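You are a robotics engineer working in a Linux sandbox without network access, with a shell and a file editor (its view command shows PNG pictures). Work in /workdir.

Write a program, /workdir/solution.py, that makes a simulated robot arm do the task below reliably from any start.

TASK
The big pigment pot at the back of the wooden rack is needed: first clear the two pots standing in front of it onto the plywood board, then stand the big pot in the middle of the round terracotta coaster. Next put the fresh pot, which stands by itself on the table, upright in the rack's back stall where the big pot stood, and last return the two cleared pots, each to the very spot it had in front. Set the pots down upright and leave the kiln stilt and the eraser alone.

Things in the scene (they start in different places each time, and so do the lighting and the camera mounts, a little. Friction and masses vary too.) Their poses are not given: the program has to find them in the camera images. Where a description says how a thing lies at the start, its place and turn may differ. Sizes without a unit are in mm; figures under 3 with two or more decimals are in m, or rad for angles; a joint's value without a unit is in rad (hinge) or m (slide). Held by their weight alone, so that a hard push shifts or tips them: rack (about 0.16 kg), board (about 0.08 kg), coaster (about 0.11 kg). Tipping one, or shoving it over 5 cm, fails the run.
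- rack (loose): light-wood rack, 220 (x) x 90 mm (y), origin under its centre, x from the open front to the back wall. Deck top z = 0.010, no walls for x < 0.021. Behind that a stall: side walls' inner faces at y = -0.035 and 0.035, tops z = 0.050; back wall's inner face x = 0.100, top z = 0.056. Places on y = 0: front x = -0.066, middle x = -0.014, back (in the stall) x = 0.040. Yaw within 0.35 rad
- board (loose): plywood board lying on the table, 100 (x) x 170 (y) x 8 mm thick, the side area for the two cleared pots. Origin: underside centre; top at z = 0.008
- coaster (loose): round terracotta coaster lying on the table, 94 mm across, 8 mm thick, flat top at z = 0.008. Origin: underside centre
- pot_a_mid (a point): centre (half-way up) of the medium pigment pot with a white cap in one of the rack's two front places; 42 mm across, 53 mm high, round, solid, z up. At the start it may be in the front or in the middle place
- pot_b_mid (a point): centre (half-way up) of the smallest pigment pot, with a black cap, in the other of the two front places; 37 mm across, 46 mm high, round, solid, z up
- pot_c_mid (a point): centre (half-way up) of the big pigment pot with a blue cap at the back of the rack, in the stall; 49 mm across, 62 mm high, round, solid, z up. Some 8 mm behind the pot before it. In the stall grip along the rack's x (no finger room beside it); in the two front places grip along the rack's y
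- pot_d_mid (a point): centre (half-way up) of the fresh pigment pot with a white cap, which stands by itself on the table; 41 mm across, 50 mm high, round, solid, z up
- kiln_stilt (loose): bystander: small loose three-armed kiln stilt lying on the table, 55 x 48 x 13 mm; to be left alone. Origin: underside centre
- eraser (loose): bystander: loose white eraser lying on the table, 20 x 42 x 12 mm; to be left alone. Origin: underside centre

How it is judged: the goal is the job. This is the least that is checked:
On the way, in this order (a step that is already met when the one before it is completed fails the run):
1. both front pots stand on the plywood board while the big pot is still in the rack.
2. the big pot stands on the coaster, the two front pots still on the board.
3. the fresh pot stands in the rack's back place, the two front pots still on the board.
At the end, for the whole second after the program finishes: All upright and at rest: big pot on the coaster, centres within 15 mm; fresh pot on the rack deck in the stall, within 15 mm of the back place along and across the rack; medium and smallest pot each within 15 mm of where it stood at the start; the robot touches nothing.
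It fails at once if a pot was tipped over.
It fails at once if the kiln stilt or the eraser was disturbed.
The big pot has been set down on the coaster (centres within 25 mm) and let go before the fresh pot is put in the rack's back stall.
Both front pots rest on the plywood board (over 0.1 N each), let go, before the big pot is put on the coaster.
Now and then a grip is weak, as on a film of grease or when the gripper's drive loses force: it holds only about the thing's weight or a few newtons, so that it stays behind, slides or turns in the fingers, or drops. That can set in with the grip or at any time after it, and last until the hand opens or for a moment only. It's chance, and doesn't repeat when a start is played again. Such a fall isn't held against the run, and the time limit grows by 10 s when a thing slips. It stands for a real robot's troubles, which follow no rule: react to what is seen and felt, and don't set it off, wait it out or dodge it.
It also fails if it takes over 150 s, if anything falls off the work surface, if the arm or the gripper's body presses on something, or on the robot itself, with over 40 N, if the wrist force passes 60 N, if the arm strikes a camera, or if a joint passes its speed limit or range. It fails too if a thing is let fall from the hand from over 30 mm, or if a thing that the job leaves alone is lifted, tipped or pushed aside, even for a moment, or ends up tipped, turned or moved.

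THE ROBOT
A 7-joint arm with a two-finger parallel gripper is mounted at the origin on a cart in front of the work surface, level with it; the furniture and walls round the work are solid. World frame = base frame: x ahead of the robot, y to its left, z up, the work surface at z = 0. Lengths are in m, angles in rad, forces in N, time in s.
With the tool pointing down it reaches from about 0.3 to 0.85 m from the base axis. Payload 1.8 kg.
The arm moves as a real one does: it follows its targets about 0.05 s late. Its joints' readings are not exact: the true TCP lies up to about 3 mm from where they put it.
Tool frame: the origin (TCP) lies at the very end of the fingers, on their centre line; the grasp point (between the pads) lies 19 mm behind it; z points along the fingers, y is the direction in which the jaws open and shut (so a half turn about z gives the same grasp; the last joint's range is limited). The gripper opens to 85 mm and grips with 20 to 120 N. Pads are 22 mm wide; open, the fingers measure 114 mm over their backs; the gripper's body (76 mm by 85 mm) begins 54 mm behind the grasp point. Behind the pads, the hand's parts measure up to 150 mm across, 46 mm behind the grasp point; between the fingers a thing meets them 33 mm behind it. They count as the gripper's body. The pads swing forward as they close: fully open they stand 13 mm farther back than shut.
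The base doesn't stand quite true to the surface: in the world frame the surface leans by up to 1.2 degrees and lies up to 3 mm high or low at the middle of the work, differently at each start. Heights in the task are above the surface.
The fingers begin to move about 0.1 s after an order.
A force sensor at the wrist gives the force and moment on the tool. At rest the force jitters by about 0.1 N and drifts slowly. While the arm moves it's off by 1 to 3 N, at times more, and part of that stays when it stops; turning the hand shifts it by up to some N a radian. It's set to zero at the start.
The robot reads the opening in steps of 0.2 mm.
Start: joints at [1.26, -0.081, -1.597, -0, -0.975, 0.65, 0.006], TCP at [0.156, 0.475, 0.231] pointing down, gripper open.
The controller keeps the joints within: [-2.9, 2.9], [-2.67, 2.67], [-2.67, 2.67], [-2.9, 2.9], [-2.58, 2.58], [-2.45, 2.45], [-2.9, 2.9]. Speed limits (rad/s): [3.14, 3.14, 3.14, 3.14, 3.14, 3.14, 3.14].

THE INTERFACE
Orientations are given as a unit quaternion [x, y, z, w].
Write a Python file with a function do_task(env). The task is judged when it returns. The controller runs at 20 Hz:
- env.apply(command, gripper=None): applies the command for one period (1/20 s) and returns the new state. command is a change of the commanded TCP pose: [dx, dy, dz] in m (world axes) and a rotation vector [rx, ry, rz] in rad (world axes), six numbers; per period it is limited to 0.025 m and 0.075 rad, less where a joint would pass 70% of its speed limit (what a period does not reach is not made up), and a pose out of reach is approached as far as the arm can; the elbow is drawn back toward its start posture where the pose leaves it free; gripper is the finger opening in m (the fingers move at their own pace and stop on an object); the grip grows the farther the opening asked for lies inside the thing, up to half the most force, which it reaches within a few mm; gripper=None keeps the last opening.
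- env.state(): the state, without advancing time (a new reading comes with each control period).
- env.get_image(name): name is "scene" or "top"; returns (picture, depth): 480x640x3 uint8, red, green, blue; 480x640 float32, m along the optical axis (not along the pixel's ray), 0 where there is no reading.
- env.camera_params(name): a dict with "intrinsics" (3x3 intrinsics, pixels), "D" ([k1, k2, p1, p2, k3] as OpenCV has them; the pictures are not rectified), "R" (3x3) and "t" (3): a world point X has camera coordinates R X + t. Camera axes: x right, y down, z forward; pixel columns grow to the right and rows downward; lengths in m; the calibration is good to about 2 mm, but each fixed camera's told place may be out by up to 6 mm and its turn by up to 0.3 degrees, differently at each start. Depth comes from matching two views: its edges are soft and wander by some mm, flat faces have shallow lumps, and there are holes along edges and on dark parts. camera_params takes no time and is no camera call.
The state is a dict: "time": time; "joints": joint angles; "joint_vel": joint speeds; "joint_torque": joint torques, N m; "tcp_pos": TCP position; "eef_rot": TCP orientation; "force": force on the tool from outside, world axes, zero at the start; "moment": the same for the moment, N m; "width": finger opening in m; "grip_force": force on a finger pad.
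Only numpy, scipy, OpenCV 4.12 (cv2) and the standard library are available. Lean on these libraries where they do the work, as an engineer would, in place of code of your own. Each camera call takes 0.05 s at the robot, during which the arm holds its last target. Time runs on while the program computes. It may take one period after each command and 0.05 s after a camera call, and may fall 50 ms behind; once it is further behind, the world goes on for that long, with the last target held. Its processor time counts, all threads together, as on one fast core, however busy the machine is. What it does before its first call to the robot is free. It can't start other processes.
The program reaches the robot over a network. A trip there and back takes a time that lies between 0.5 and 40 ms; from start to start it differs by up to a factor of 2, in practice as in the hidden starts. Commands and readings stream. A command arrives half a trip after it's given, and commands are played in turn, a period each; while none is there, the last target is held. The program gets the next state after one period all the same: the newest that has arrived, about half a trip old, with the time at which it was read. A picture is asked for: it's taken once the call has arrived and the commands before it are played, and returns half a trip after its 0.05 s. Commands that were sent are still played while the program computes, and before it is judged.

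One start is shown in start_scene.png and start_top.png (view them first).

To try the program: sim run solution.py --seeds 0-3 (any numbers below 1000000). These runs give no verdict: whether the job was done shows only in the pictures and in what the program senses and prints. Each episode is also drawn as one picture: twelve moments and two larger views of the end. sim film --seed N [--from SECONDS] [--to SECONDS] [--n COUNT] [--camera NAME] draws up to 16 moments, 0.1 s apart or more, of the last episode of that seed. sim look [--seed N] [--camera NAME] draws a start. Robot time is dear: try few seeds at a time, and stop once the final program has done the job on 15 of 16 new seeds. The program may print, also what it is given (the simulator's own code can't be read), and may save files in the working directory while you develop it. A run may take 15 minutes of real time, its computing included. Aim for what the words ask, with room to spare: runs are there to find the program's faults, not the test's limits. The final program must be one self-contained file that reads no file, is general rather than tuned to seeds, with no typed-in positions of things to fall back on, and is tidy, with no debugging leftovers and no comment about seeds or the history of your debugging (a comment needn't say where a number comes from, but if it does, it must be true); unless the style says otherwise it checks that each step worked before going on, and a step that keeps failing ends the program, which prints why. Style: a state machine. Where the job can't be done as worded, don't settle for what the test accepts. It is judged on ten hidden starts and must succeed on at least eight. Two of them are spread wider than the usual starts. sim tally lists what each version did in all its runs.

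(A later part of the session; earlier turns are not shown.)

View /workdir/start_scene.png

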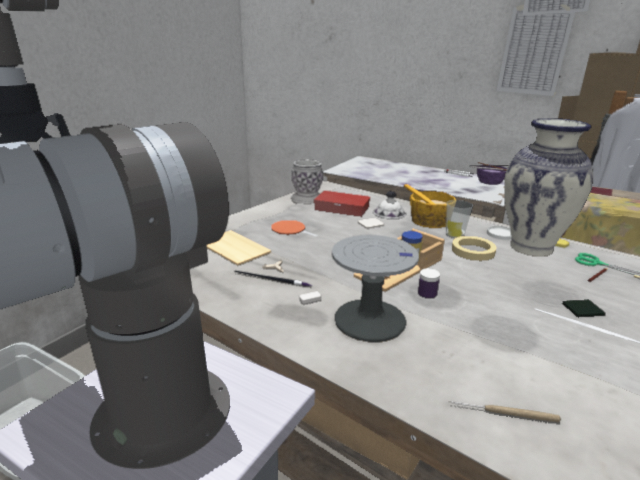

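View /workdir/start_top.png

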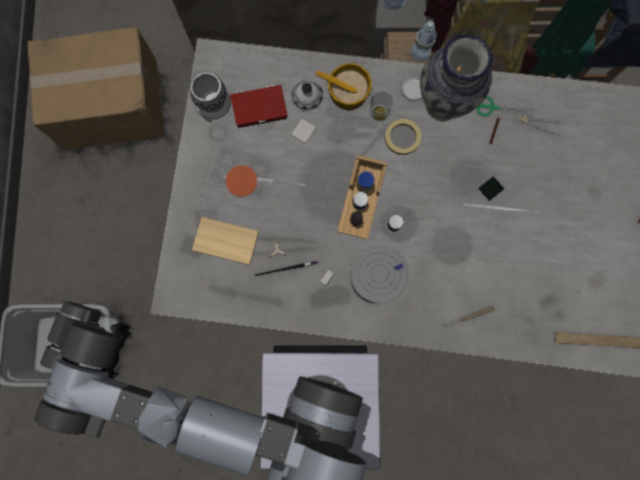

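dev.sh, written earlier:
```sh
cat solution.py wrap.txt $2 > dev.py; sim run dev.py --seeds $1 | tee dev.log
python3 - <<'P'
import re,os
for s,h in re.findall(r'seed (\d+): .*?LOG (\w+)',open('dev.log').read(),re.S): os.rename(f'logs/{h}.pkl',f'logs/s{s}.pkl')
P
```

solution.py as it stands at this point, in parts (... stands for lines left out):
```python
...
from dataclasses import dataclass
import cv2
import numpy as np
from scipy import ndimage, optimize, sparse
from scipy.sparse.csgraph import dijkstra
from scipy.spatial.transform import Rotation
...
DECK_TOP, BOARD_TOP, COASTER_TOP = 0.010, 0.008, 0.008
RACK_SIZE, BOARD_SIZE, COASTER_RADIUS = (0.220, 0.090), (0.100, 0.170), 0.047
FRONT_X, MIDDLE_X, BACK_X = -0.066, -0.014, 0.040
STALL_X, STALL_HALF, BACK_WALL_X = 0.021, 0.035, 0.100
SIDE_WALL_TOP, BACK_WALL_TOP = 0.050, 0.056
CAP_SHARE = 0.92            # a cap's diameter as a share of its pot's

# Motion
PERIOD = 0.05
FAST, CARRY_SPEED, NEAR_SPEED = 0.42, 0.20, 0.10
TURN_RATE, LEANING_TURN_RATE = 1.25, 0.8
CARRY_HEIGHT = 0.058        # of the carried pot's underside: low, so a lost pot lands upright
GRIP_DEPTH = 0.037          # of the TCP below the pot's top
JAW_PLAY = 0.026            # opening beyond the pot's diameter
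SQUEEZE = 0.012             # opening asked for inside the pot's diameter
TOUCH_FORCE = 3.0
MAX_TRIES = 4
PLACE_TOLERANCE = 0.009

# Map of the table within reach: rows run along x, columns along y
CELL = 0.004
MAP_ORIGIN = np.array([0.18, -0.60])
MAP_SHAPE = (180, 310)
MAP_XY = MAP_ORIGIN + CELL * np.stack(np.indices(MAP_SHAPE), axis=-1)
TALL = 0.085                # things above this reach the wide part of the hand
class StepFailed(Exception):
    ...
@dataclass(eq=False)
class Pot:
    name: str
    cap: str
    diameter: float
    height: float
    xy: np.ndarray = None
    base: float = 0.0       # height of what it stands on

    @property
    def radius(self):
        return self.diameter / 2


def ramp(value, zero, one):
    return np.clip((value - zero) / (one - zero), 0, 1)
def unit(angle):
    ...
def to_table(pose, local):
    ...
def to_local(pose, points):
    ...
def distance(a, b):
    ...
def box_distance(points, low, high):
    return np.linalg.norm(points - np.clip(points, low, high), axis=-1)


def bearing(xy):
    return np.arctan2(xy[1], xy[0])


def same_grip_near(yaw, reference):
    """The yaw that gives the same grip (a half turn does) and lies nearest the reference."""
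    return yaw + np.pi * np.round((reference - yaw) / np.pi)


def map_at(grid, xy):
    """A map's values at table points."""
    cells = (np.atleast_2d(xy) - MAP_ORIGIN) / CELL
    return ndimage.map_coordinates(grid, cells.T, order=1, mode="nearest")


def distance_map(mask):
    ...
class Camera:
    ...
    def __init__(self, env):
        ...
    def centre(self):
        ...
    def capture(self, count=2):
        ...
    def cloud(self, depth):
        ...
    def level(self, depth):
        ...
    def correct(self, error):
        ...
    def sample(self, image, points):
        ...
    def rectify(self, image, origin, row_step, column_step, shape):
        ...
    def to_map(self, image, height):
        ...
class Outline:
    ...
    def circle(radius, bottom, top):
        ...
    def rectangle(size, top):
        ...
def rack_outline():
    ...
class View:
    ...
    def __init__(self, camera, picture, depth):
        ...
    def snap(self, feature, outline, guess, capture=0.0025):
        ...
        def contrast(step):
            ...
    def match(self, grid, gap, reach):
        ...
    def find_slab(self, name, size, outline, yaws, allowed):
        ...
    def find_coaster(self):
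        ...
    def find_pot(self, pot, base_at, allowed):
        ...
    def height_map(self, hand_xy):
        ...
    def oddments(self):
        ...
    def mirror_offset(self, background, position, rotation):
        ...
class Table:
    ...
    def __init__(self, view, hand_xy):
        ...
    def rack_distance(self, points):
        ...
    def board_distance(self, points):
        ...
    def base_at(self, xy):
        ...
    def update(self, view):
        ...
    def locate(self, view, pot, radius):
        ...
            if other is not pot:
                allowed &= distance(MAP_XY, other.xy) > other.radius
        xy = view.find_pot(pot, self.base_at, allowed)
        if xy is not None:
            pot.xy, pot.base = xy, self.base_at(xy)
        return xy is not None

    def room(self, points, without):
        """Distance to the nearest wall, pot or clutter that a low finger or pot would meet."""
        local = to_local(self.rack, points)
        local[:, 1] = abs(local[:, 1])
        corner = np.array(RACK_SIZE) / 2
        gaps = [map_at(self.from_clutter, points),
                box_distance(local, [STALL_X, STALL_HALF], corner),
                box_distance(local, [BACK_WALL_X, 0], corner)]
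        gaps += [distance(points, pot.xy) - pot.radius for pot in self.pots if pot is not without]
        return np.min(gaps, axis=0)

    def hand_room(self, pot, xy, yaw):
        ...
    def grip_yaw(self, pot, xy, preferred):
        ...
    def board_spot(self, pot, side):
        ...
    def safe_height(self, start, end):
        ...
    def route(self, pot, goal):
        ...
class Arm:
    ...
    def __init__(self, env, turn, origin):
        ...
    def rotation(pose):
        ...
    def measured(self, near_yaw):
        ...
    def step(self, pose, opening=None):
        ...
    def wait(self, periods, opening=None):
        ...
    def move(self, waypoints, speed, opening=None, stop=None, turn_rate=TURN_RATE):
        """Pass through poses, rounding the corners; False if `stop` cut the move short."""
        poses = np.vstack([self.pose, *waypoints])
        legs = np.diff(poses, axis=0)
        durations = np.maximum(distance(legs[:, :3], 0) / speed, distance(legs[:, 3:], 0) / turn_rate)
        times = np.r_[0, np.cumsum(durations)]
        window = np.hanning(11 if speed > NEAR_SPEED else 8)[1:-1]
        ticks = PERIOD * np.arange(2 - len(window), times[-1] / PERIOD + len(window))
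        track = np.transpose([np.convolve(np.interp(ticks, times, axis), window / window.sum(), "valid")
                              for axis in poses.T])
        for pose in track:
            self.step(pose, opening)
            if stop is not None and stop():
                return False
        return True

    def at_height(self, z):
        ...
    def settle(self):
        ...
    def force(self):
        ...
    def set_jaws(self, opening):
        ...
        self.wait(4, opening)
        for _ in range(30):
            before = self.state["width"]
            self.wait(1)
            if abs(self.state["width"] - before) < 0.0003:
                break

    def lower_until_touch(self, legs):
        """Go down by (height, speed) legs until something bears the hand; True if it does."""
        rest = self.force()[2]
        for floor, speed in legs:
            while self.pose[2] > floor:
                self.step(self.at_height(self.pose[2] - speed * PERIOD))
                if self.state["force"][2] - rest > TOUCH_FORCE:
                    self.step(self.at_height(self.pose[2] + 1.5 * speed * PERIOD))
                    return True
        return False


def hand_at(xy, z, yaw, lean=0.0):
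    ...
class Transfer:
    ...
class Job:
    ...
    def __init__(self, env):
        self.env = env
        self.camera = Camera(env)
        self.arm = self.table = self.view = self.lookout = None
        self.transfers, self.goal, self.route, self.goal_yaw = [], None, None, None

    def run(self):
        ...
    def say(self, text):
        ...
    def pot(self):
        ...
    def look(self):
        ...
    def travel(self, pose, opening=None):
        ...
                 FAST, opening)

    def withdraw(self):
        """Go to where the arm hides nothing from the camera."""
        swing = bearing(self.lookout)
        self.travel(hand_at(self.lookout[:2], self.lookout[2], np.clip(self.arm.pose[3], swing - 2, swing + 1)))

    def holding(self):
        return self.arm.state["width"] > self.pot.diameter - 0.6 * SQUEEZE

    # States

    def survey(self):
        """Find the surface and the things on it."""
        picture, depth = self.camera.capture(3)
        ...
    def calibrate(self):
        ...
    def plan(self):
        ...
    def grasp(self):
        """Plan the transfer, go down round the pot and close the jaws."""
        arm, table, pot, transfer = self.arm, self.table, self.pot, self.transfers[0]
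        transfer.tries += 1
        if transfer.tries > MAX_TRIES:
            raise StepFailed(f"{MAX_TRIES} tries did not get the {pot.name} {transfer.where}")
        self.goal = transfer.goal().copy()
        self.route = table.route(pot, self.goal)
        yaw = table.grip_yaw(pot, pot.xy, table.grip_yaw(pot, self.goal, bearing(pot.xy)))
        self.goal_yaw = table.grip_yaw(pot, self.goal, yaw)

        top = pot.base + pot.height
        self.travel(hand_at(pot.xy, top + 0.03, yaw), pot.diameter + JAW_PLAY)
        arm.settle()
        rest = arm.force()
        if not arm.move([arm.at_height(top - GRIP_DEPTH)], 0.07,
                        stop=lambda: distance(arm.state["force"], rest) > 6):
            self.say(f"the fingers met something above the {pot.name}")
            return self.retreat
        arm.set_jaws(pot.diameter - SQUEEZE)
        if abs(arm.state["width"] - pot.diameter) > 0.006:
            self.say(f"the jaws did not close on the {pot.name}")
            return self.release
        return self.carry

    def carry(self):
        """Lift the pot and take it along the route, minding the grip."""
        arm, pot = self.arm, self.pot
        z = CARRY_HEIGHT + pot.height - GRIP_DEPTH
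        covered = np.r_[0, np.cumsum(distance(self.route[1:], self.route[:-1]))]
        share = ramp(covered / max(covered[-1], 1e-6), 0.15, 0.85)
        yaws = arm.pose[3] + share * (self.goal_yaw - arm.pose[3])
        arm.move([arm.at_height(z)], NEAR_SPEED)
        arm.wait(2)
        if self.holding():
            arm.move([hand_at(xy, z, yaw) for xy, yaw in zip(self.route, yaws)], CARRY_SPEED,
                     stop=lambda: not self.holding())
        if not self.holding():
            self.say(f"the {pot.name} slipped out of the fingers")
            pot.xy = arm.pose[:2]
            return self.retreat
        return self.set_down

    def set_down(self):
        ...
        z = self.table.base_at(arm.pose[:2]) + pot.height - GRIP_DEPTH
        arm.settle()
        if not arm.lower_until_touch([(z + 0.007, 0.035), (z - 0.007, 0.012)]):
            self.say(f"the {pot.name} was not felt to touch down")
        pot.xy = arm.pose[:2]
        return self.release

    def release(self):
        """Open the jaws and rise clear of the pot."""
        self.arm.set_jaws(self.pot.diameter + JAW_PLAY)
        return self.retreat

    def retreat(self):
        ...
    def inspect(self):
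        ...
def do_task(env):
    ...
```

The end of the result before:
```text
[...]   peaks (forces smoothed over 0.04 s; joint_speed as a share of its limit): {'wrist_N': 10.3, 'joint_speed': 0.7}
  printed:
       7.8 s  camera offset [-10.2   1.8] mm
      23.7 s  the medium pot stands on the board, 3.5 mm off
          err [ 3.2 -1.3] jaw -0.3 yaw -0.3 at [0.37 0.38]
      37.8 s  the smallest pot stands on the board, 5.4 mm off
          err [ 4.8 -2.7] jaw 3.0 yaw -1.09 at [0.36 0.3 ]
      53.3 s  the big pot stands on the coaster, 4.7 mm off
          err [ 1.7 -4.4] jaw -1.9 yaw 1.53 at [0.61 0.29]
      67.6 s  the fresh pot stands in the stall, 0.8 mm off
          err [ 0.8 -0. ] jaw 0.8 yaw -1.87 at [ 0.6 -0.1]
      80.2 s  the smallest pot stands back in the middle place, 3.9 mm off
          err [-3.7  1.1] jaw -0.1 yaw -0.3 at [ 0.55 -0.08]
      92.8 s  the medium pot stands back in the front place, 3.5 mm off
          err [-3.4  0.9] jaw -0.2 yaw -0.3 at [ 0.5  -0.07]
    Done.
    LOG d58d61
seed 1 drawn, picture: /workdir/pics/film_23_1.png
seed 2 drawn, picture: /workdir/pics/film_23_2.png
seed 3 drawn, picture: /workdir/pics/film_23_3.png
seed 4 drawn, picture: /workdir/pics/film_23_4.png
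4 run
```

```bash
cd /workdir; cat > an.py <<'E'
import pickle,numpy as np,sys
for s in sys.argv[1:]:
    log,imgs,marks,cp=pickle.load(open(f'logs/s{s}.pkl','rb'))
    g=lambda k:np.array([l[2][k] for l in log]); t=g('time');qd=g('joint_vel');q=g('joints');w=g('width');gf=g('grip_force');p=g('tcp_pos');F=g('force')
    print('seed',s,'sat',[(round(float(t[i]),1),int(abs(qd[i]).argmax())+1) for i in np.where(abs(qd).max(1)>2.1)[0][::4]],'qmax',np.round(abs(q).max(0),2))
    for (k,n),(k2,_) in zip(marks,marks[1:]):
        if n=='carry': print('   carry t=%.1f w %.1f..%.1f gf %.0f..%.0f'%(t[k],w[k:k2].min()*1e3,w[k:k2].max()*1e3,gf[k:k2].min(),gf[k:k2].max()),'descent drift',np.round((p[k]-p[k-32])[:2]*1e3,1),end='')
        if n=='set_down': print('  set w %.1f gf %.0f'%(w[k:k2].min()*1e3,gf[k:k2].min()),'drift',np.round((p[k2]-p[k+8])[:2]*1e3,1),'dur %.1f'%(t[k2]-t[k]))
E
python3 an.py 1 2 3 4
```

```text
seed 1 sat [(6.9, 7), (7.1, 7), (7.3, 7), (7.5, 7)] qmax [1.26 0.8  2.31 0.89 1.25 0.76 1.99]
   carry t=16.8 w 33.7..33.7 gf 60..60 descent drift [ 0.3 -0.2]  set w 33.7 gf 60 drift [-0.2  0.1] dur 2.2
   carry t=31.9 w 39.1..39.1 gf 61..62 descent drift [-0.7  0.1]  set w 39.1 gf 61 drift [-0.1  0.1] dur 2.6
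   carry t=47.9 w 46.0..46.0 gf 63..64 descent drift [-0.5  0.4]  set w 46.0 gf 63 drift [-0.1 -2.3] dur 3.4
   carry t=62.0 w 37.9..37.9 gf 61..62 descent drift [0.3 0.4]  set w 37.9 gf 61 drift [-0.7 -2.8] dur 3.3
   carry t=78.0 w 39.1..39.1 gf 61..62 descent drift [-0.3  0.8]  set w 39.1 gf 61 drift [ 0.5 -2.2] dur 2.8
   carry t=93.9 w 33.7..33.7 gf 60..61 descent drift [1.4 0.7]  set w 33.7 gf 60 drift [-1.3 -2.4] dur 3.6
seed 2 sat [(7.1, 7), (7.3, 7), (7.5, 7), (7.7, 7)] qmax [1.26 0.94 2.32 0.89 1.2  0.71 2.01]
   carry t=17.2 w 33.9..33.9 gf 60..60 descent drift [-0.5  1.7]  set w 33.9 gf 60 drift [1.5 0.6] dur 2.9
   carry t=31.1 w 39.3..39.3 gf 60..61 descent drift [ 1.9 -0.2]  set w 39.3 gf 60 drift [1. 0.] dur 2.3
   carry t=44.2 w 46.0..46.0 gf 62..63 descent drift [1.9 1.3]  set w 46.0 gf 62 drift [-0.1 -1. ] dur 2.5
   carry t=58.4 w 37.7..37.7 gf 62..63 descent drift [1.2 1.1]  set w 37.7 gf 62 drift [-0.1 -2. ] dur 3.3
   carry t=73.6 w 39.3..39.3 gf 60..61 descent drift [1.2 0.4]  set w 39.3 gf 60 drift [1.2 0.2] dur 2.5
   carry t=87.3 w 33.9..33.9 gf 61..61 descent drift [1.2 1. ]  set w 33.9 gf 61 drift [ 1.4 -0.1] dur 2.6
seed 3 sat [(7.4, 7), (7.6, 7), (7.8, 7), (8.0, 7)] qmax [1.28 0.91 2.32 0.91 1.19 0.77 2.03]
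   carry t=17.4 w 39.6..39.6 gf 60..61 descent drift [2.8 1. ]  set w 39.6 gf 60 drift [2.2 0.4] dur 2.4
   carry t=30.7 w 34.4..34.4 gf 60..60 descent drift [1.9 1.2]  set w 34.4 gf 60 drift [2.9 2.3] dur 3.5
   carry t=45.9 w 46.7..46.7 gf 62..62 descent drift [ 2.3 -0.5]  set w 46.7 gf 62 drift [2.  0.4] dur 2.9
   carry t=61.2 w 38.4..38.4 gf 60..61 descent drift [ 1.2 -2.4]  set w 38.4 gf 60 drift [ 1.4 -0.3] dur 2.7
   carry t=75.3 w 34.1..34.4 gf 60..61 descent drift [0.9 0.9]  set w 34.1 gf 60 drift [2.5 1. ] dur 2.7
   carry t=88.7 w 39.6..39.6 gf 61..62 descent drift [1. 1.]  set w 39.6 gf 61 drift [1.8 1. ] dur 2.7
seed 4 sat [(5.7, 7), (5.9, 7), (6.1, 7), (6.3, 7), (38.9, 7), (39.1, 7)] qmax [1.26 0.65 2.24 0.87 1.16 0.7  1.99]
   carry t=15.0 w 39.3..39.3 gf 60..61 descent drift [-0.1 -0.6]  set w 39.3 gf 60 drift [-0.6  0.4] dur 2.7
   carry t=28.1 w 34.4..34.4 gf 60..60 descent drift [-0.1  0.5]  set w 34.4 gf 60 drift [1.8 0. ] dur 3.6
   carry t=43.2 w 46.7..46.7 gf 62..62 descent drift [0.3 0.1]  set w 46.7 gf 62 drift [-1.2 -3.5] dur 3.5
   carry t=58.0 w 38.4..38.4 gf 60..61 descent drift [-0.7 -1.1]  set w 38.4 gf 60 drift [-0.   1.5] dur 3.3
   carry t=71.1 w 34.4..34.4 gf 60..60 descent drift [-0.7 -0.6]  set w 34.4 gf 60 drift [-0.7 -0.1] dur 2.1
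   carry t=83.5 w 39.3..39.3 gf 60..61 descent drift [-0.2  0.1]  set w 39.3 gf 60 drift [-0.9  0.1] dur 2.1
```

```bash
cd /workdir; python3 - <<'E'
s=open('solution.py').read()
def rep(a,b):
    global s
    assert s.count(a)==1,(a,s.count(a)); s=s.replace(a,b)
rep("TURN_RATE, LEANING_TURN_RATE = 1.25, 0.8","TURN_RATE, LEANING_TURN_RATE = 1.25, 0.65\nWRIST_RATE = 1.7            # of the last joint, which also undoes the base's swing")
rep('''        poses = np.vstack([self.pose, *waypoints])
        legs = np.diff(poses, axis=0)
        durations = np.maximum(distance(legs[:, :3], 0) / speed, distance(legs[:, 3:], 0) / turn_rate)
''','''        corners = np.vstack([self.pose, *waypoints])
        poses = np.vstack([np.linspace(a, b, 8, endpoint=False) for a, b in zip(corners, corners[1:])]
                          + [corners[-1]])
        legs = np.diff(poses, axis=0)
        durations = np.max([distance(legs[:, :3], 0) / speed, distance(legs[:, 3:], 0) / turn_rate,
                            abs(legs[:, 3] - np.diff(bearing(poses.T))) / WRIST_RATE], axis=0)
''')
rep('''def same_grip_near(yaw, reference):
    """The yaw that gives the same grip (a half turn does) and lies nearest the reference."""
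    return yaw + np.pi * np.round((reference - yaw) / np.pi)


''','')
rep('''    base: float = 0.0       # height of what it stands on
''','''    base: float = 0.0       # height of what it stands on
    left_at: np.ndarray = None      # where the hand was when it last let go of it
''')
rep('''    def room(self, points, without):''','''    def is_flat(self, pot, xy):
        """Whether the pot could be stood at xy, on one level and clear of everything."""
        rim = xy + (pot.radius + 0.006) * unit(np.linspace(0, 2 * np.pi, 12, endpoint=False))
        return (len({self.base_at(point) for point in rim}) == 1
                and min(self.room(rim, pot).min(), map_at(self.from_oddments, rim).min() - 0.015) > 0.004)

    def room(self, points, without):''')
rep('''    def lower_until_touch(self, legs):
        """Go down by (height, speed) legs until something bears the hand; True if it does."""''','''    def lower_until_touch(self, legs, stop):
        """Go down by (height, speed) legs until something bears the hand; True if it does."""''')
rep("while self.pose[2] > floor:","while self.pose[2] > floor and not stop():")
rep('''    def holding(self):
        return self.arm.state["width"] > self.pot.diameter - 0.6 * SQUEEZE
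''','''    def pot_lost(self):
        return self.arm.state["width"] < self.grip_width - 0.006

    def grip_failing(self):
        """The pads have lost force, or the pot has slid down to its narrower cap."""
        return self.arm.state["grip_force"] < FIRM_GRIP or self.arm.state["width"] < self.grip_width - 0.0015
''')
rep("TOUCH_FORCE = 3.0","TOUCH_FORCE, BUMP_FORCE, FIRM_GRIP = 3.0, 6.0, 25.0")
rep("rest) > 6)","rest) > BUMP_FORCE)")
rep("PLACE_TOLERANCE = 0.009","PLACE_TOLERANCE = 0.010")
rep("self.transfers, self.goal, self.route, self.goal_yaw = [], None, None, None","self.transfers = []\n        self.goal = self.goal_yaw = self.route = self.grip_width = None")
rep('''        top = pot.base + pot.height
        self.travel(hand_at(pot.xy, top + 0.03, yaw), pot.diameter + JAW_PLAY)''','''        # The arm repeats its own position better than the camera can tell it.
        unmoved = transfer.tries == 1 and pot.left_at is not None and distance(pot.left_at, pot.xy) < 0.007
        top = pot.base + pot.height
        self.travel(hand_at(pot.left_at if unmoved else pot.xy, top + 0.03, yaw), pot.diameter + JAW_PLAY)''')
rep('''        if abs(arm.state["width"] - pot.diameter) > 0.006:
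            self.say(f"the jaws did not close on the {pot.name}")''','''        self.grip_width = arm.state["width"]
        if abs(self.grip_width - pot.diameter) > 0.007 or self.grip_failing():
            self.say(f"the jaws have no firm hold of the {pot.name}")''')
a=s.index("        arm.move([arm.at_height(z)], NEAR_SPEED)"); b=s.index("    def release(self)")
s=s[:a]+'''
        def must_stop():
            return self.pot_lost() or self.grip_failing() and self.table.is_flat(pot, arm.pose[:2])

        arm.move([arm.at_height(z)], NEAR_SPEED)
        arm.wait(2)
        if not must_stop():
            arm.move([hand_at(xy, z, yaw) for xy, yaw in zip(self.route[1:], yaws[1:])], CARRY_SPEED,
                     stop=must_stop)
        return self.set_down

    def set_down(self):
        """Lower the pot until it stands: at its goal, or on the way if the grip is failing."""
        arm, pot = self.arm, self.pot
        z = self.table.base_at(arm.pose[:2]) + pot.height - GRIP_DEPTH
        if not self.grip_failing():
            arm.settle()
        elif not self.pot_lost():
            self.say(f"the grip on the {pot.name} is failing")
        touched = arm.lower_until_touch([(z + 0.007, 0.035), (z - 0.007, 0.012)], stop=self.pot_lost)
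        pot.xy, pot.left_at = arm.pose[:2], arm.measured(0)[:2]
        if self.pot_lost():
            self.say(f"the {pot.name} slipped out of the fingers")
            return self.retreat
        if not touched:
            self.say(f"the {pot.name} was not felt to touch down")
        return self.release

'''+s[b:]
open('solution.py','w').write(s)
E
bash dev.sh 5-10 extra.txt | grep -v 'stands\|drawn'; python3 an.py 5 6 7 8 9 10 | cut -c1-110
```

```text
seed 5: ran (114.88 s, 1.32 s of it while the program computed)
  peaks (forces smoothed over 0.04 s; joint_speed as a share of its limit): {'wrist_N': 9.41, 'joint_speed': 0.69}
  printed:
       9.8 s  camera offset [-4.   2.2] mm
          err [0.3 0. ] jaw 0.1 yaw -0.15 at [ 0.58 -0.35]
          err [0.7 0.2] jaw -0.2 yaw 0.5 at [ 0.6  -0.28]
      48.3 s  the grip on the big pot is failing
          err [ 265.2 -444.4] jaw -330.2 yaw 1.42 at [0.42 0.39]
          err [ 3.  -1.5] jaw -3.1 yaw 1.42 at [0.42 0.39]
          err [ 2. -1.] jaw -2.2 yaw 1.42 at [ 0.7  -0.05]
          err [ 3.  -3.3] jaw -2.8 yaw -0.15 at [ 0.64 -0.04]
          err [ 2.4 -2.5] jaw -2.1 yaw -0.15 at [ 0.59 -0.03]
    Done.
    LOG a23255
seed 6: ran (112.73 s, 1.38 s of it while the program computed)
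  peaks (forces smoothed over 0.04 s; joint_speed as a share of its limit): {'wrist_N': 9.28, 'joint_speed': 0.69}
  printed:
       8.4 s  camera offset [-1.3  0. ] mm
          err [-2.5 -0.6] jaw -1.3 yaw -0.3 at [0.71 0.19]
          err [2.6 0.1] jaw 2.3 yaw -1.09 at [0.69 0.12]
          err [ 0.2 -3.8] jaw 0.1 yaw 1.66 at [0.54 0.32]
      61.7 s  the grip on the fresh pot is failing
          err [ -72.3 -210.4] jaw -6.0 yaw -1.87 at [ 0.69 -0.09]
          err [3.  1.9] jaw 2.3 yaw -1.87 at [ 0.69 -0.09]
          err [2.3 0.8] jaw 1.4 yaw -0.3 at [ 0.64 -0.07]
          err [-0.5 -1.1] jaw -1.2 yaw -0.3 at [ 0.59 -0.06]
    Done.
    LOG 5c2fd9
seed 7: ran (98.58 s, 1.31 s of it while the program computed)
  peaks (forces smoothed over 0.04 s; joint_speed as a share of its limit): {'wrist_N': 9.73, 'joint_speed': 0.7}
  printed:
      10.1 s  camera offset [1.  4.4] mm
          err [-0.7 -2.4] jaw -2.4 yaw -0.19 at [0.66 0.2 ]
          err [-2.1 -1.5] jaw -2.5 yaw -0.71 at [0.68 0.12]
          err [1.9 2.1] jaw -1.5 yaw 1.38 at [ 0.48 -0.39]
          err [3.2 5.9] jaw -2.0 yaw 1.39 at [ 0.63 -0.1 ]
          err [ 1.7 -2.9] jaw -2.5 yaw -0.19 at [ 0.58 -0.09]
          err [-0.2 -3.4] jaw -3.4 yaw -0.19 at [ 0.53 -0.08]
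    Done.
    LOG 028df3
seed 8: ran (96.92 s, 1.26 s of it while the program computed)
  peaks (forces smoothed over 0.04 s; joint_speed as a share of its limit): {'wrist_N': 10.67, 'joint_speed': 0.7}
  printed:
       9.0 s  camera offset [-3.7  0.5] mm
          err [ 1.7 -0.6] jaw -0.9 yaw 0.2 at [ 0.51 -0.34]
          err [ 0.5 -0.1] jaw -0.5 yaw 0.85 at [ 0.52 -0.26]
          err [ 0.2 -4.8] jaw -0.2 yaw -1.51 at [0.57 0.23]
          err [-2.9  1.9] jaw 2.4 yaw 1.77 at [ 0.61 -0.02]
          err [ 2.  -0.9] jaw -1.2 yaw 0.19 at [ 0.56 -0.03]
          err [ 1.7 -2.3] jaw -2.6 yaw 0.19 at [ 0.51 -0.04]
    Done.
    LOG 632ea2
seed 9: ran (101.82 s, 1.25 s of it while the program computed)
  peaks (forces smoothed over 0.04 s; joint_speed as a share of its limit): {'wrist_N': 10.11, 'joint_speed': 0.69}
  printed:
       9.2 s  camera offset [4.6 4.7] mm
          err [ 0.8 -2.8] jaw -2.7 yaw -0.13 at [0.69 0.22]
          err [-0.4 -6.8] jaw -3.8 yaw -1.04 at [0.68 0.14]
          err [-1.2 -0.1] jaw -1.2 yaw -1.7 at [ 0.57 -0.21]
          err [-0.1  1.7] jaw 0.3 yaw 1.44 at [ 0.7  -0.09]
          err [ 0.1 -2.3] jaw -2.3 yaw -0.13 at [ 0.64 -0.09]
          err [ 1.9 -3.5] jaw -3.3 yaw -0.13 at [ 0.59 -0.08]
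    Done.
    LOG 14fa9d
seed 10: ran (100.23 s, 1.29 s of it while the program computed)
  peaks (forces smoothed over 0.04 s; joint_speed as a share of its limit): {'wrist_N': 10.02, 'joint_speed': 0.69}
  printed:
       9.1 s  camera offset [-3.3  6.1] mm
          err [ 1.4 -3.8] jaw -3.2 yaw -0.28 at [0.47 0.35]
          err [ 2.8 -4.9] jaw -1.4 yaw -0.81 at [0.47 0.27]
          err [0.2 2.7] jaw 0.6 yaw 1.29 at [ 0.6  -0.28]
          err [-0.3  1.6] jaw 0.8 yaw 1.29 at [ 0.71 -0.04]
          err [-0.1 -3.2] jaw -3.1 yaw -0.28 at [ 0.65 -0.03]
          err [-0.2 -0.8] jaw -0.8 yaw -0.28 at [ 0.6  -0.02]
    Done.
    LOG 0c8a63
6 run
seed 5 sat [(7.6, 7)] qmax [1.26 0.87 2.29 0.88 1.17 0.77 1.77]
   carry t=17.4 w 34.4..34.4 gf 60..60 descent drift [1.  1.1]  set w 34.4 gf 60 drift [0.  0.8] dur 2.2
   carry t=31.5 w 39.6..39.6 gf 60..61 descent drift [ 0.7 -0.2]  set w 39.6 gf 60 drift [1.3 3.5] dur 3.4
   carry t=47.3 w 46.5..46.7 gf 25..62 descent drift [-1.4  1.2]  set w 46.7 gf 25 drift [0.2 1.1] dur 2.0
   carry t=59.7 w 46.0..46.0 gf 64..65 descent drift [-0.7  1.2]  set w 46.0 gf 64 drift [0.8 1.5] dur 2.8
   carry t=73.3 w 38.2..38.2 gf 60..61 descent drift [0.6 1.4]  set w 37.9 gf 60 drift [ 1.  -0.2] dur 2.5
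   carry t=89.0 w 39.6..39.6 gf 60..61 descent drift [0.  0.5]  set w 39.6 gf 60 drift [0.8 0.1] dur 2.5
   carry t=104.1 w 34.4..34.4 gf 60..60 descent drift [0.8 0.6]  set w 34.4 gf 60 drift [ 1.6 -0.3] dur 2.9
seed 6 sat [(6.7, 7), (6.9, 7)] qmax [1.26 0.75 2.18 0.88 1.13 0.8  2.  ]
   carry t=15.8 w 34.1..34.1 gf 60..61 descent drift [ 0.1 -0.3]  set w 34.1 gf 60 drift [-1.4 -1.4] dur 3.3
   carry t=30.4 w 39.6..39.6 gf 60..61 descent drift [-0.1 -0. ]  set w 39.6 gf 60 drift [ 1.1 -2. ] dur 2.6
   carry t=44.8 w 45.7..45.7 gf 62..63 descent drift [1.5 0.7]  set w 45.7 gf 62 drift [ 0.4 -2.2] dur 3.4
   carry t=60.7 w 38.4..39.6 gf 24..61 descent drift [ 1.1 -0.6]  set w 38.2 gf 1 drift [0.8 0.3] dur 1.8
   carry t=73.0 w 38.4..38.4 gf 60..61 descent drift [ 0.1 -0.2]  set w 38.4 gf 60 drift [-1.6  4.5] dur 3.2
   carry t=87.2 w 39.8..39.8 gf 60..61 descent drift [-0.4  0. ]  set w 39.8 gf 60 drift [-1.1  3.7] dur 3.6
   carry t=102.3 w 34.1..34.1 gf 60..61 descent drift [ 0.5 -0.1]  set w 34.1 gf 60 drift [0.2 1.3] dur 2.5
seed 7 sat [(7.8, 7), (8.0, 7)] qmax [1.27 0.98 2.34 0.9  1.25 0.7  2.08]
   carry t=18.5 w 39.1..39.1 gf 61..63 descent drift [1.8 1.9]  set w 39.1 gf 61 drift [1.  0.7] dur 2.4
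   carry t=31.4 w 33.9..33.9 gf 60..60 descent drift [1.5 1.8]  set w 33.9 gf 60 drift [-1.   2.6] dur 3.5
   carry t=46.6 w 45.5..45.5 gf 62..63 descent drift [1.5 1.4]  set w 45.5 gf 62 drift [0.9 0.9] dur 2.0
   carry t=59.4 w 37.7..37.7 gf 62..62 descent drift [1.8 1.1]  set w 37.7 gf 62 drift [3.7 2.6] dur 2.9
   carry t=74.9 w 33.9..33.9 gf 60..60 descent drift [1.9 1.2]  set w 33.9 gf 60 drift [1.6 0.1] dur 2.5
   carry t=88.6 w 39.1..39.1 gf 61..62 descent drift [1.9 0.5]  set w 39.1 gf 61 drift [ 0.1 -0.3] dur 2.0
seed 8 sat [(7.4, 7), (7.6, 7)] qmax [1.26 0.87 2.3  0.88 1.2  0.71 2.  ]
   carry t=16.0 w 39.3..39.3 gf 60..61 descent drift [0.2 0.3]  set w 39.3 gf 60 drift [ 0.1 -0.9] dur 2.9
   carry t=30.0 w 33.9..33.9 gf 61..62 descent drift [-0.3 -0.8]  set w 33.9 gf 61 drift [-0.1  0.5] dur 2.2
   carry t=44.4 w 46.0..46.0 gf 61..62 descent drift [-0.8 -0.1]  set w 46.0 gf 61 drift [ 1.  -3.1] dur 3.2
   carry t=58.1 w 38.2..38.2 gf 60..61 descent drift [ 0.4 -0.1]  set w 38.2 gf 60 drift [-2.4 -1.4] dur 3.4
   carry t=73.1 w 33.9..33.9 gf 60..61 descent drift [-1.1 -0.3]  set w 33.9 gf 60 drift [0.6 0.4] dur 2.5
   carry t=86.9 w 39.3..39.3 gf 60..61 descent drift [-0.1 -0.1]  set w 39.3 gf 60 drift [-0.3 -0.5] dur 2.1
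seed 9 sat [(7.6, 7), (7.8, 7)] qmax [1.26 0.91 2.3  0.89 1.16 0.79 2.  ]
   carry t=16.7 w 39.6..39.6 gf 60..61 descent drift [ 1.  -0.1]  set w 39.6 gf 60 drift [-0.6 -0.2] dur 2.3
   carry t=30.5 w 33.9..33.9 gf 61..62 descent drift [-0.4 -0.1]  set w 33.9 gf 61 drift [-0.7 -4.5] dur 3.6
   carry t=46.4 w 45.7..45.7 gf 63..64 descent drift [-0.4 -0.5]  set w 45.7 gf 63 drift [-0.2 -0.8] dur 2.6
   carry t=59.7 w 38.4..38.4 gf 60..61 descent drift [ 0.6 -0.5]  set w 38.4 gf 60 drift [-2.5 -2.5] dur 3.5
   carry t=76.1 w 33.9..33.9 gf 60..60 descent drift [-0.5 -0.2]  set w 33.9 gf 60 drift [-1.2  0.3] dur 3.5
   carry t=91.0 w 39.6..39.6 gf 60..61 descent drift [-0.5 -0.3]  set w 39.6 gf 60 drift [ 0.3 -0.8] dur 2.6
seed 10 sat [(7.4, 7), (7.6, 7)] qmax [1.26 0.84 2.27 0.87 1.14 0.76 1.99]
   carry t=16.6 w 39.1..39.1 gf 60..61 descent drift [ 0.5 -0.2]  set w 39.1 gf 60 drift [ 1.  -0.6] dur 2.6
   carry t=30.1 w 34.1..34.1 gf 61..61 descent drift [-0.8  1.1]  set w 34.1 gf 61 drift [ 0.5 -0.5] dur 3.4
   carry t=45.4 w 46.0..46.0 gf 61..62 descent drift [-1.   1.6]  set w 46.0 gf 61 drift [1.4 0.4] dur 3.4
   carry t=61.0 w 38.2..38.2 gf 60..61 descent drift [0.5 1.1]  set w 38.2 gf 60 drift [-1.8  1.3] dur 3.2
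   carry t=75.1 w 34.1..34.1 gf 60..60 descent drift [0.4 1.1]  set w 34.1 gf 60 drift [-1.4 -2. ] dur 3.3
   carry t=89.1 w 39.1..39.1 gf 60..61 descent drift [0.1 1.3]  set w 39.1 gf 60 drift [-1.3  2.2] dur 2.9
```

```bash
cd /workdir; cat > tr.py <<'E'
import pickle,numpy as np,sys
log,imgs,marks,cp=pickle.load(open(f'logs/s{sys.argv[1]}.pkl','rb')); M=dict(marks)
for i,(c,g,s) in enumerate(log):
    if float(sys.argv[2])<=s['time']<=float(sys.argv[3]): print('%.2f'%s['time'],np.round(s['tcp_pos']*1e3,1),'w %.1f gf %.1f'%(s['width']*1e3,s['grip_force']),np.round(s['force'],1),M.get(i,''))
E
python3 tr.py 5 46.9 50.9 | awk 'NR<30||NR%3==0'; echo; python3 tr.py 6 60.4 64.2;  sim film --seed 6 --from 60.6 --to 64.4 --n 8
```

```text
46.93 [696.2 -52.7  30. ] w 74.9 gf 0.0 [ 0.3 -0.5  0.6] 
46.98 [695.8 -52.6  29.6] w 72.5 gf 0.0 [-0.3 -0.5 -0.1] 
47.03 [695.3 -52.6  29.1] w 65.6 gf 0.0 [-0.6 -0.7 -0.2] 
47.08 [695.5 -52.6  29.3] w 58.5 gf 0.0 [-0.5 -0.7 -0. ] 
47.13 [696.4 -52.7  29.9] w 51.0 gf 0.0 [ 0.4 -0.4  0.3] 
47.18 [697.  -52.9  31. ] w 46.7 gf 61.4 [-1.3 -0.6  0.9] 
47.23 [697.1 -52.8  30.4] w 46.7 gf 64.3 [-1.2 -1.3 18.5] 
47.28 [697.  -52.8  30.4] w 46.7 gf 62.1 [ 0.3 -0.5  4.8] carry
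47.33 [696.9 -52.8  30.1] w 46.5 gf 39.4 [ 0.3 -1.   3.4] 
47.38 [696.7 -52.7  29.8] w 46.5 gf 39.4 [ 0.6 -0.2  0.7] 
47.43 [696.5 -52.7  29.9] w 46.5 gf 39.4 [ 0.1 -0.2  0.8] 
47.48 [694.9 -52.5  30.2] w 46.7 gf 28.0 [ 0.9 -0.1 -1.4] 
47.53 [691.3 -52.2  32.6] w 46.7 gf 25.2 [-2.  -0.2 -2.2] 
47.58 [690.9 -52.2  38.2] w 46.7 gf 24.8 [-1.3 -0.3 -2. ] 
47.63 [693.5 -52.4  46. ] w 46.7 gf 24.7 [-0.9 -0.7 -1.2] 
47.68 [696.2 -52.6  54.1] w 46.7 gf 24.7 [-0.3 -0.3 -0.7] 
47.73 [697.4 -52.7  61. ] w 46.7 gf 24.7 [ 0.5 -0.8 -0.6] 
47.78 [697.2 -52.7  66.5] w 46.7 gf 24.7 [ 0.2 -0.6 -0.6] 
47.83 [696.7 -52.6  71. ] w 46.7 gf 24.7 [-1.  -0.2 -0.7] 
47.88 [696.6 -52.5  74.9] w 46.7 gf 24.7 [-0.4 -0.6 -0.8] 
47.93 [697.  -52.6  77.9] w 46.7 gf 24.7 [-0.3 -0.2 -0.1] 
47.98 [697.3 -52.6  79.4] w 46.7 gf 24.7 [-0.3 -0.2  0. ] 
48.03 [697.1 -52.6  79.3] w 46.7 gf 24.7 [-0.1 -0.6 -0.3] 
48.08 [696.2 -52.5  78.4] w 46.7 gf 24.7 [-0.2 -0.2 -1.2] 
48.13 [695.7 -52.5  78.2] w 46.7 gf 24.7 [-0.7 -0.4 -1.1] 
48.18 [696.3 -52.5  78.9] w 46.7 gf 24.7 [-0.5 -0.6 -0.6] 
48.23 [696.6 -52.5  79.3] w 46.7 gf 24.7 [ 0.2 -0.6 -0.6] 
48.28 [695.5 -52.5  79.6] w 46.7 gf 24.7 [ 0.8 -0.4 -0.8] 
48.33 [692.9 -52.4  80. ] w 46.7 gf 24.7 [ 0.9 -1.  -0.7] set_down
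48.38 [688.8 -51.9  80.6] w 46.7 gf 24.7 [-3.4 -0.6 -0.8] 
48.53 [689.3 -52.2  80.1] w 46.7 gf 24.7 [-0.9 -1.  -0.6] 
48.68 [689.3 -51.9  75.9] w 46.7 gf 24.7 [-0.1 -0.3 -0.4] 
48.83 [688.4 -51.7  67.6] w 46.7 gf 24.7 [-0.5 -0.6 -0.5] 
48.98 [688.8 -52.   61.7] w 46.7 gf 24.7 [-0.8 -0.6 -0.9] 
49.13 [688.9 -52.1  56.3] w 46.7 gf 24.7 [ 0.  -0.4 -0.8] 
49.28 [689.  -52.   50.9] w 46.7 gf 24.7 [-0.5 -0.3 -0.7] 
49.43 [689.  -51.6  45.6] w 46.7 gf 24.7 [-0.4 -0.4 -0.3] 
49.58 [689.1 -51.3  40.4] w 46.7 gf 24.7 [-0.4 -0.5 -1. ] 
49.73 [688.8 -51.1  35.2] w 46.7 gf 24.7 [-0.4 -0.5 -0.8] 
49.88 [689.3 -51.1  34.2] w 46.7 gf 24.7 [-0.6 -0.6 -0.2] 
50.03 [689.4 -51.1  32.7] w 46.7 gf 24.7 [-0.7 -0.6 -0.5] 
50.18 [689.  -51.   30.4] w 46.7 gf 24.7 [-0.8 -0.7 -0.7] 
50.33 [689.3 -51.   29.8] w 46.7 gf 24.7 [-1.1 -0.6  2.4] release
50.48 [689.1 -51.   29.4] w 56.2 gf 0.0 [-0.6 -0.4  0.1] 
50.63 [689.5 -51.1  29.7] w 74.9 gf 0.0 [-0.4 -0.5  0.3] 
50.78 [689.3 -51.1  29.5] w 74.9 gf 0.0 [-0.3 -0.5 -0.2] 

60.44 [ 616.3 -300.2   12.3] w 57.6 gf 0.0 [-3.4 -6.5 -0.5] 
60.49 [ 616.5 -300.2   12.4] w 50.2 gf 0.0 [-3.  -6.6 -0.3] 
60.54 [ 616.7 -300.3   12.9] w 42.7 gf 0.3 [-3.  -6.7  0.6] 
60.59 [ 617.3 -300.7   13.8] w 38.6 gf 60.2 [-4.  -6.2  1.1] 
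60.64 [ 617.8 -300.9   13.3] w 38.6 gf 63.4 [-3.2 -6.9 20.5] 
60.69 [ 617.7 -300.9   13.4] w 38.4 gf 60.8 [-2.3 -7.1  5.3] carry
60.74 [ 617.7 -300.9   13.4] w 38.4 gf 60.8 [-2.7 -6.9  5.3] 
60.79 [ 617.7 -300.9   13.4] w 38.4 gf 60.6 [-2.8 -6.9  4.8] 
60.84 [ 617.7 -300.9   13.4] w 38.4 gf 60.5 [-2.3 -7.2  2.9] 
60.89 [ 616.  -300.    13.7] w 38.4 gf 60.2 [-2.  -6.9 -1.6] 
60.94 [ 612.3 -298.2   15.8] w 38.4 gf 60.2 [-3.7 -6.4 -2.2] 
60.99 [ 611.8 -297.9   21.2] w 38.4 gf 60.2 [-4.2 -6.5 -2.1] 
61.04 [ 614.2 -299.2   29. ] w 38.4 gf 60.2 [-2.7 -7.4 -0.8] 
61.09 [ 616.9 -300.5   37.1] w 38.4 gf 60.2 [-2.3 -7.9  0. ] 
61.14 [ 618.1 -301.    44. ] w 38.4 gf 60.2 [-2.2 -6.8  0.4] 
61.19 [ 618.  -301.    49.5] w 38.4 gf 60.2 [-3.  -7.   0.1] 
61.24 [ 617.3 -300.7   54.2] w 38.4 gf 60.2 [-3.4 -7.2 -0.7] 
61.29 [ 616.9 -300.4   58.7] w 38.4 gf 60.2 [-3.6 -6.4 -0.1] 
61.34 [ 616.9 -300.5   63.4] w 38.4 gf 60.2 [-3.8 -6.9 -0.3] 
61.39 [ 617.4 -300.7   67.8] w 38.4 gf 60.2 [-3.5 -7.  -0.5] 
61.44 [ 618.1 -301.1   71.2] w 38.4 gf 60.2 [-3.1 -6.7  0.7] 
61.49 [ 618.5 -301.2   72.8] w 38.4 gf 60.2 [-3.2 -6.6  0.4] 
61.54 [ 618.1 -301.    72.6] w 38.4 gf 60.2 [-3.2 -6.4 -0.4] 
61.59 [ 617.2 -300.6   71.6] w 38.4 gf 60.2 [-3.4 -6.5 -0.8] 
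61.64 [ 616.8 -300.4   71.5] w 38.4 gf 60.1 [-3.2 -6.4 -1. ] 
61.69 [ 617.5 -300.8   72.3] w 39.6 gf 24.1 [-2.8 -6.5 -0. ] 
61.74 [ 617.7 -300.8   72.6] w 40.3 gf 6.3 [-2.6 -6.6 -0.2] set_down
61.79 [ 617.2 -300.6   72.7] w 40.3 gf 1.4 [-3.7 -6.3 -0.2] 
61.84 [ 617.4 -300.7   72.9] w 38.2 gf 60.4 [-3.1 -6.9 -0.5] 
61.89 [ 617.4 -300.7   72.9] w 38.2 gf 60.4 [-3.3 -6.7 -0.4] 
61.94 [ 617.3 -300.7   72.7] w 38.2 gf 60.4 [-3.1 -6.8 -0.2] 
61.99 [ 617.1 -300.6   72. ] w 38.2 gf 60.4 [-3.1 -6.5 -0.1] 
62.04 [ 616.8 -300.4   70.6] w 38.2 gf 60.4 [-3.  -6.8 -0.4] 
62.09 [ 616.1 -300.1   69. ] w 38.2 gf 60.4 [-3.3 -6.6 -0.4] 
62.14 [ 616. -300.   67.] w 38.2 gf 60.4 [-2.9 -7.2 -0.8] 
62.19 [ 616.2 -300.1   64.4] w 38.2 gf 60.4 [-2.6 -7.  -0.5] 
62.24 [ 616.  -300.    61.8] w 38.2 gf 60.4 [-2.9 -6.7 -0.8] 
62.29 [ 615.8 -299.9   59.2] w 38.2 gf 60.4 [-2.7 -6.6 -1. ] 
62.34 [ 615.8 -299.8   57. ] w 38.2 gf 60.4 [-3.4 -6.7 -0.5] 
62.39 [ 615.9 -299.6   54.9] w 38.2 gf 60.4 [-3.3 -6.8 -0.5] 
62.44 [ 616.1 -299.6   53. ] w 38.2 gf 60.4 [-3.3 -6.7 -0.5] 
62.49 [ 616.2 -299.6   51.2] w 38.2 gf 60.4 [-3.1 -6.9 -0.5] 
62.54 [ 616.2 -299.6   49.4] w 38.2 gf 60.4 [-3.  -6.8 -0.1] 
62.59 [ 616.2 -299.6   47.6] w 38.2 gf 60.4 [-2.9 -6.9 -0.6] 
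62.64 [ 616.3 -299.6   45.8] w 38.2 gf 60.4 [-2.9 -6.6 -0.7] 
62.69 [ 616.3 -299.6   44. ] w 38.2 gf 60.4 [-2.8 -6.4 -0.6] 
62.74 [ 616.3 -299.6   42.2] w 38.2 gf 60.4 [-2.4 -6.9 -0.7] 
62.79 [ 616.3 -299.6   40.4] w 38.2 gf 60.4 [-3.1 -7.  -0.5] 
62.84 [ 616.3 -299.7   38.6] w 38.2 gf 60.4 [-3.1 -6.7 -0.3] 
62.89 [ 616.3 -299.7   36.9] w 38.2 gf 60.4 [-2.9 -6.8 -0.3] 
62.94 [ 616.3 -299.7   35.1] w 38.2 gf 60.4 [-3.3 -6.8 -0.5] 
62.99 [ 616.3 -299.7   33.4] w 38.2 gf 60.4 [-3.  -6.6 -0.4] 
63.04 [ 616.3 -299.6   31.6] w 38.2 gf 60.4 [-3.2 -6.7 -0.5] 
63.09 [ 616.3 -299.6   29.9] w 38.2 gf 60.4 [-3.  -6.8 -0.4] 
63.14 [ 616.3 -299.6   28.1] w 38.2 gf 60.4 [-3.1 -6.8 -0.6] 
63.19 [ 616.2 -299.6   26.4] w 38.2 gf 60.4 [-2.9 -6.8 -0.7] 
63.24 [ 616.2 -299.6   24.6] w 38.2 gf 60.4 [-3.2 -6.7 -0.6] 
63.29 [ 616.2 -299.6   22.9] w 38.2 gf 60.4 [-3.1 -7.  -0.1] 
63.34 [ 616.2 -299.6   21.1] w 38.2 gf 60.4 [-3.3 -6.7 -0.7] 
63.39 [ 616.2 -299.6   19.4] w 38.2 gf 60.4 [-2.8 -6.7 -0.5] 
63.44 [ 616.2 -299.4   18.2] w 38.2 gf 61.0 [-3.4 -5.4  6.9] 
63.49 [ 616.8 -299.8   18.4] w 38.2 gf 60.6 [-2.4 -6.5  1.6] 
63.54 [ 616.8 -299.7   18.3] w 38.2 gf 60.8 [-2.9 -6.5  2.8] release
63.59 [ 616.8 -299.7   18.3] w 38.2 gf 60.8 [-2.7 -5.9  4.1] 
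63.64 [ 616.7 -299.9   18.2] w 40.5 gf 0.1 [-2.9 -7.7  0.2] 
63.69 [ 616.2 -299.7   17.7] w 47.6 gf 0.0 [-3.  -7.2  0.1] 
63.74 [ 616.  -299.6   17.5] w 55.0 gf 0.0 [-3.4 -6.9 -0.3] 
63.79 [ 616.5 -299.7   17.9] w 62.3 gf 0.0 [-2.9 -6.8 -0.1] 
63.84 [ 616.7 -299.8   18.2] w 66.8 gf 0.0 [-3.  -6.8  0.3] 
63.89 [ 616.4 -299.8   17.9] w 67.1 gf 0.0 [-3.1 -6.7  0.1] 
63.94 [ 616.1 -299.6   17.6] w 67.1 gf 0.0 [-3.3 -6.5 -0.2] retreat
63.99 [ 616.3 -299.7   17.8] w 67.1 gf 0.0 [-3.1 -6.6 -0.1] 
64.04 [ 616.6 -299.8   18.1] w 67.1 gf 0.0 [-3.2 -6.8  0.2] 
64.09 [ 616.6 -299.8   18. ] w 67.1 gf 0.0 [-2.9 -6.8  0.2] 
64.14 [ 615.6 -299.3   18. ] w 67.1 gf 0.0 [-2.4 -7.  -0.4] 
64.19 [ 613.2 -298.2   19.8] w 67.1 gf 0.0 [-3.4 -6.9 -0.7] 
picture: /workdir/pics/part_0_6.png
```

```bash
cd /workdir; python3 - <<'E'
s=open('solution.py').read()
def rep(a,b):
    global s
    assert s.count(a)==1,(a,s.count(a)); s=s.replace(a,b)
rep("3.0, 6.0, 25.0","3.0, 6.0, 35.0")
rep('''        arm.move([arm.at_height(z)], NEAR_SPEED)
        arm.wait(2)
        if not must_stop():
''','''        if arm.move([arm.at_height(z)], NEAR_SPEED, stop=self.grip_failing):
''')
rep("np.hanning(11 if speed > NEAR_SPEED else 8)[1:-1]","np.hanning(12)[1:-1]")
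open('solution.py','w').write(s)
E
cat > drop.txt <<'E'
_step=Arm.step; _carry=Job.carry; ST={'n':None,'k':0}
def carry(self):
    ST['k']+=1; ST['n']=0 if self.transfers[0].tries==1 else None; ST['d']=self.pot.diameter; ST['at']=30+3*(ST['k']%4)
    r=_carry(self); return r
def step(self,pose,opening=None):
    if ST['n'] is not None:
        ST['n']+=1
        if ST['n']==ST['at']: opening=ST['d']+.002; print('   DROP at',np.round(pose[:2],3))
        if ST['n']==ST['at']+4: opening=ST['d']-SQUEEZE; ST['n']=None
    _step(self,pose,opening)
Job.carry=carry; Arm.step=step
E
bash dev.sh 11-12 drop.txt; python3 tr.py 11 15 18.5
```

```text
seed 11: ran (50.6 s, 0.85 s of it while the program computed)
  peaks (forces smoothed over 0.04 s; joint_speed as a share of its limit): {'wrist_N': 7.62, 'joint_speed': 0.7}
  printed:
      10.2 s  camera offset [-10.2   1.8] mm
       DROP at [ 0.531 -0.143]
      20.0 s  the grip on the smallest pot is failing
      20.3 s  the smallest pot slipped out of the fingers
      23.5 s  the smallest pot stands 244 mm from its goal
      39.0 s  the smallest pot stands on the board, 9.8 mm off
       DROP at [ 0.546 -0.188]
      45.7 s  the grip on the medium pot is failing
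      46.0 s  the medium pot slipped out of the fingers
    Stopped: the medium pot no longer stands upright.
    LOG 3b9cb3
seed 12: ran (23.87 s, 0.72 s of it while the program computed)
  peaks (forces smoothed over 0.04 s; joint_speed as a share of its limit): {'wrist_N': 7.05, 'joint_speed': 0.7}
  printed:
      10.6 s  camera offset [-2.   5.1] mm
       DROP at [0.524 0.174]
      19.8 s  the grip on the medium pot is failing
      20.1 s  the medium pot slipped out of the fingers
    Stopped: the medium pot no longer stands upright.
    LOG ff357f
seed 11 drawn, picture: /workdir/pics/film_31_11.png
seed 12 drawn, picture: /workdir/pics/film_31_12.png
2 run
15.02 [505.4 -79.7 177.8] w 63.0 gf 0.0 [-1.8  3.2  1.9] 
15.07 [501.6 -69.  168.8] w 63.0 gf 0.0 [-1.8  3.4  1.9] 
15.12 [496.8 -61.7 155.4] w 63.0 gf 0.0 [-2.5  3.1  2. ] 
15.17 [493.5 -57.8 139.4] w 63.0 gf 0.0 [-3.   2.  -0.2] 
15.22 [492.4 -56.4 123.7] w 63.0 gf 0.0 [-2.9  2.6 -0.8] 
15.27 [492.  -56.4 108.7] w 63.0 gf 0.0 [-2.1  1.5 -0.9] 
15.32 [490.6 -56.5  96.1] w 63.0 gf 0.0 [-1.9  1.  -1.8] 
15.37 [489.9 -56.1  87.8] w 63.0 gf 0.0 [-2.5  1.9 -2.1] 
15.42 [490.6 -56.3  84. ] w 63.0 gf 0.0 [-2.4  1.6 -1.7] 
15.47 [492.3 -56.6  83.5] w 63.0 gf 0.0 [-2.   1.1 -0.7] 
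15.52 [494.  -56.6  84.4] w 63.0 gf 0.0 [-1.6  1.9  0.2] 
15.57 [494.2 -56.7  84.4] w 63.0 gf 0.0 [-1.3  1.6  0.4] 
15.62 [493.3 -56.7  83.7] w 63.0 gf 0.0 [-1.9  1.7 -0.2] 
15.67 [493.4 -56.6  83.8] w 63.0 gf 0.0 [-1.7  1.9 -0.1] 
15.72 [494.1 -56.7  84.3] w 63.0 gf 0.0 [-1.3  1.3  0.7] 
15.77 [494.  -56.7  84.2] w 63.0 gf 0.0 [-1.4  1.1  0.5] 
15.82 [493.4 -56.6  83.8] w 63.0 gf 0.0 [-1.9  1.5 -0.2] 
15.87 [493.6 -56.7  83.9] w 63.0 gf 0.0 [-1.9  1.5  0.2] 
15.92 [494.5 -57.3  84.3] w 63.0 gf 0.0 [-1.4  1.3  0.3] 
15.97 [494.5 -57.9  84.3] w 63.0 gf 0.0 [-1.4  1.4  0.1] 
16.02 [494.  -58.3  84. ] w 63.0 gf 0.0 [-1.7  1.6 -0. ] 
16.07 [494.2 -58.7  84.1] w 63.0 gf 0.0 [-1.7  1.6  0.1] 
16.12 [494.4 -59.   84.4] w 63.0 gf 0.0 [-1.4  1.6  0.1] 
16.17 [494.3 -59.1  84.2] w 63.0 gf 0.0 [-1.7  1.5  0. ] 
16.22 [494.3 -59.2  84.1] w 63.0 gf 0.0 [-1.7  1.6 -0.2] 
16.27 [494.5 -59.3  84.3] w 63.0 gf 0.0 [-1.6  1.4 -0.2] 
16.32 [494.7 -59.4  84.3] w 63.0 gf 0.0 [-1.4  1.7  0.2] 
16.37 [494.6 -59.4  84.2] w 63.0 gf 0.0 [-1.4  1.7  0. ] 
16.42 [494.5 -59.4  84.2] w 63.0 gf 0.0 [-1.7  1.8 -0.2] 
16.47 [494.7 -59.5  84.3] w 63.0 gf 0.0 [-1.7  1.8  0. ] 
16.52 [494.7 -59.5  84.3] w 63.0 gf 0.0 [-1.6  1.6  0. ] 
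16.57 [494.8 -59.5  84.2] w 63.0 gf 0.0 [-1.6  1.6 -0.1] 
16.62 [495.1 -59.5  84. ] w 63.0 gf 0.0 [-1.7  1.8 -0.1] 
16.67 [495.3 -59.6  83.5] w 63.0 gf 0.0 [-1.8  1.7  0.2] 
16.72 [495.6 -59.6  82.6] w 63.0 gf 0.0 [-2.   1.7  0.7] 
16.77 [495.6 -59.7  80.7] w 63.0 gf 0.0 [-1.9  1.7  0.7] 
16.82 [495.5 -59.7  77.5] w 63.0 gf 0.0 [-1.8  1.6  0.1] 
16.87 [494.9 -59.6  73.6] w 63.0 gf 0.0 [-1.2  2.1  0.5] 
16.92 [494.3 -59.6  69.5] w 63.0 gf 0.0 [-1.7  1.9 -0. ] 
16.97 [494.  -59.6  65.6] w 63.0 gf 0.0 [-1.8  1.7 -0.1] 
17.02 [493.9 -59.6  61.8] w 63.0 gf 0.0 [-1.6  1.1 -0.1] 
17.07 [494.  -59.6  58.3] w 63.0 gf 0.0 [-2.   1.2 -0.2] 
17.12 [494.1 -59.7  54.9] w 63.0 gf 0.0 [-1.8  1.4  0. ] 
17.17 [494.2 -59.7  51.4] w 63.0 gf 0.0 [-1.5  0.7  0.2] 
17.22 [494.2 -59.7  47.9] w 63.0 gf 0.0 [-1.8  1.2  0.3] 
17.27 [494.3 -59.7  44.5] w 63.0 gf 0.0 [-2.1  1.5 -0.2] 
17.32 [494.3 -59.7  41. ] w 63.0 gf 0.0 [-2.   1.7  0. ] 
17.37 [494.3 -59.8  37.5] w 63.0 gf 0.0 [-2.   1.7  0.1] 
17.42 [494.4 -59.8  34. ] w 63.0 gf 0.0 [-1.4  1.4  0.3] 
17.47 [494.3 -59.8  30.5] w 63.0 gf 0.0 [-1.9  1.1 -0.1] 
17.52 [494.3 -59.8  27.1] w 63.0 gf 0.0 [-1.1  1.5 -0.2] 
17.57 [494.2 -59.8  23.9] w 63.0 gf 0.0 [-1.3  1.6  0.1] 
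17.62 [494.  -59.9  21.2] w 63.0 gf 0.0 [-1.   1.6 -0.1] 
17.67 [493.8 -60.   19.1] w 63.0 gf 0.0 [-1.5  1.2 -0.5] 
17.72 [493.8 -60.   17.8] w 63.0 gf 0.0 [-1.6  1.4 -0.2] 
17.77 [494.  -60.   17.1] w 63.0 gf 0.0 [-1.6  1.5  0. ] 
17.82 [494.3 -60.   17.1] w 63.0 gf 0.0 [-1.4  1.6  0.2] 
17.87 [494.5 -60.1  17.2] w 63.0 gf 0.0 [-1.6  1.4  0.4] 
17.92 [494.7 -60.1  17.2] w 63.0 gf 0.0 [-1.6  1.6  0.3] 
17.97 [494.4 -60.1  17.1] w 63.0 gf 0.0 [-1.8  1.5  0. ] 
18.02 [494.4 -60.   17.1] w 59.5 gf 0.0 [-1.6  1.5 -0.3] 
18.07 [494.6 -60.1  17.2] w 52.4 gf 0.0 [-1.5  1.5 -0.1] 
18.12 [494.6 -60.1  17.2] w 44.8 gf 0.0 [-1.7  1.5  0. ] 
18.17 [494.5 -60.   17.2] w 37.2 gf 0.0 [-1.7  1.6  0. ] 
18.22 [495.4 -60.3  18. ] w 34.1 gf 59.6 [-2.2  1.  -0.2] 
18.27 [495.8 -60.2  17.5] w 34.1 gf 62.0 [-1.   0.9 16.4] 
18.32 [495.5 -60.2  17.5] w 34.1 gf 60.5 [-1.6  0.8  5.7] carry
18.37 [495.5 -60.2  17.5] w 34.1 gf 60.2 [-1.7  1.3  3.6] 
18.42 [495.5 -60.2  17.6] w 34.1 gf 60.2 [-1.6  1.   2.8] 
18.47 [495.5 -60.2  17.5] w 34.1 gf 60.1 [-1.7  1.4  3.1]
```

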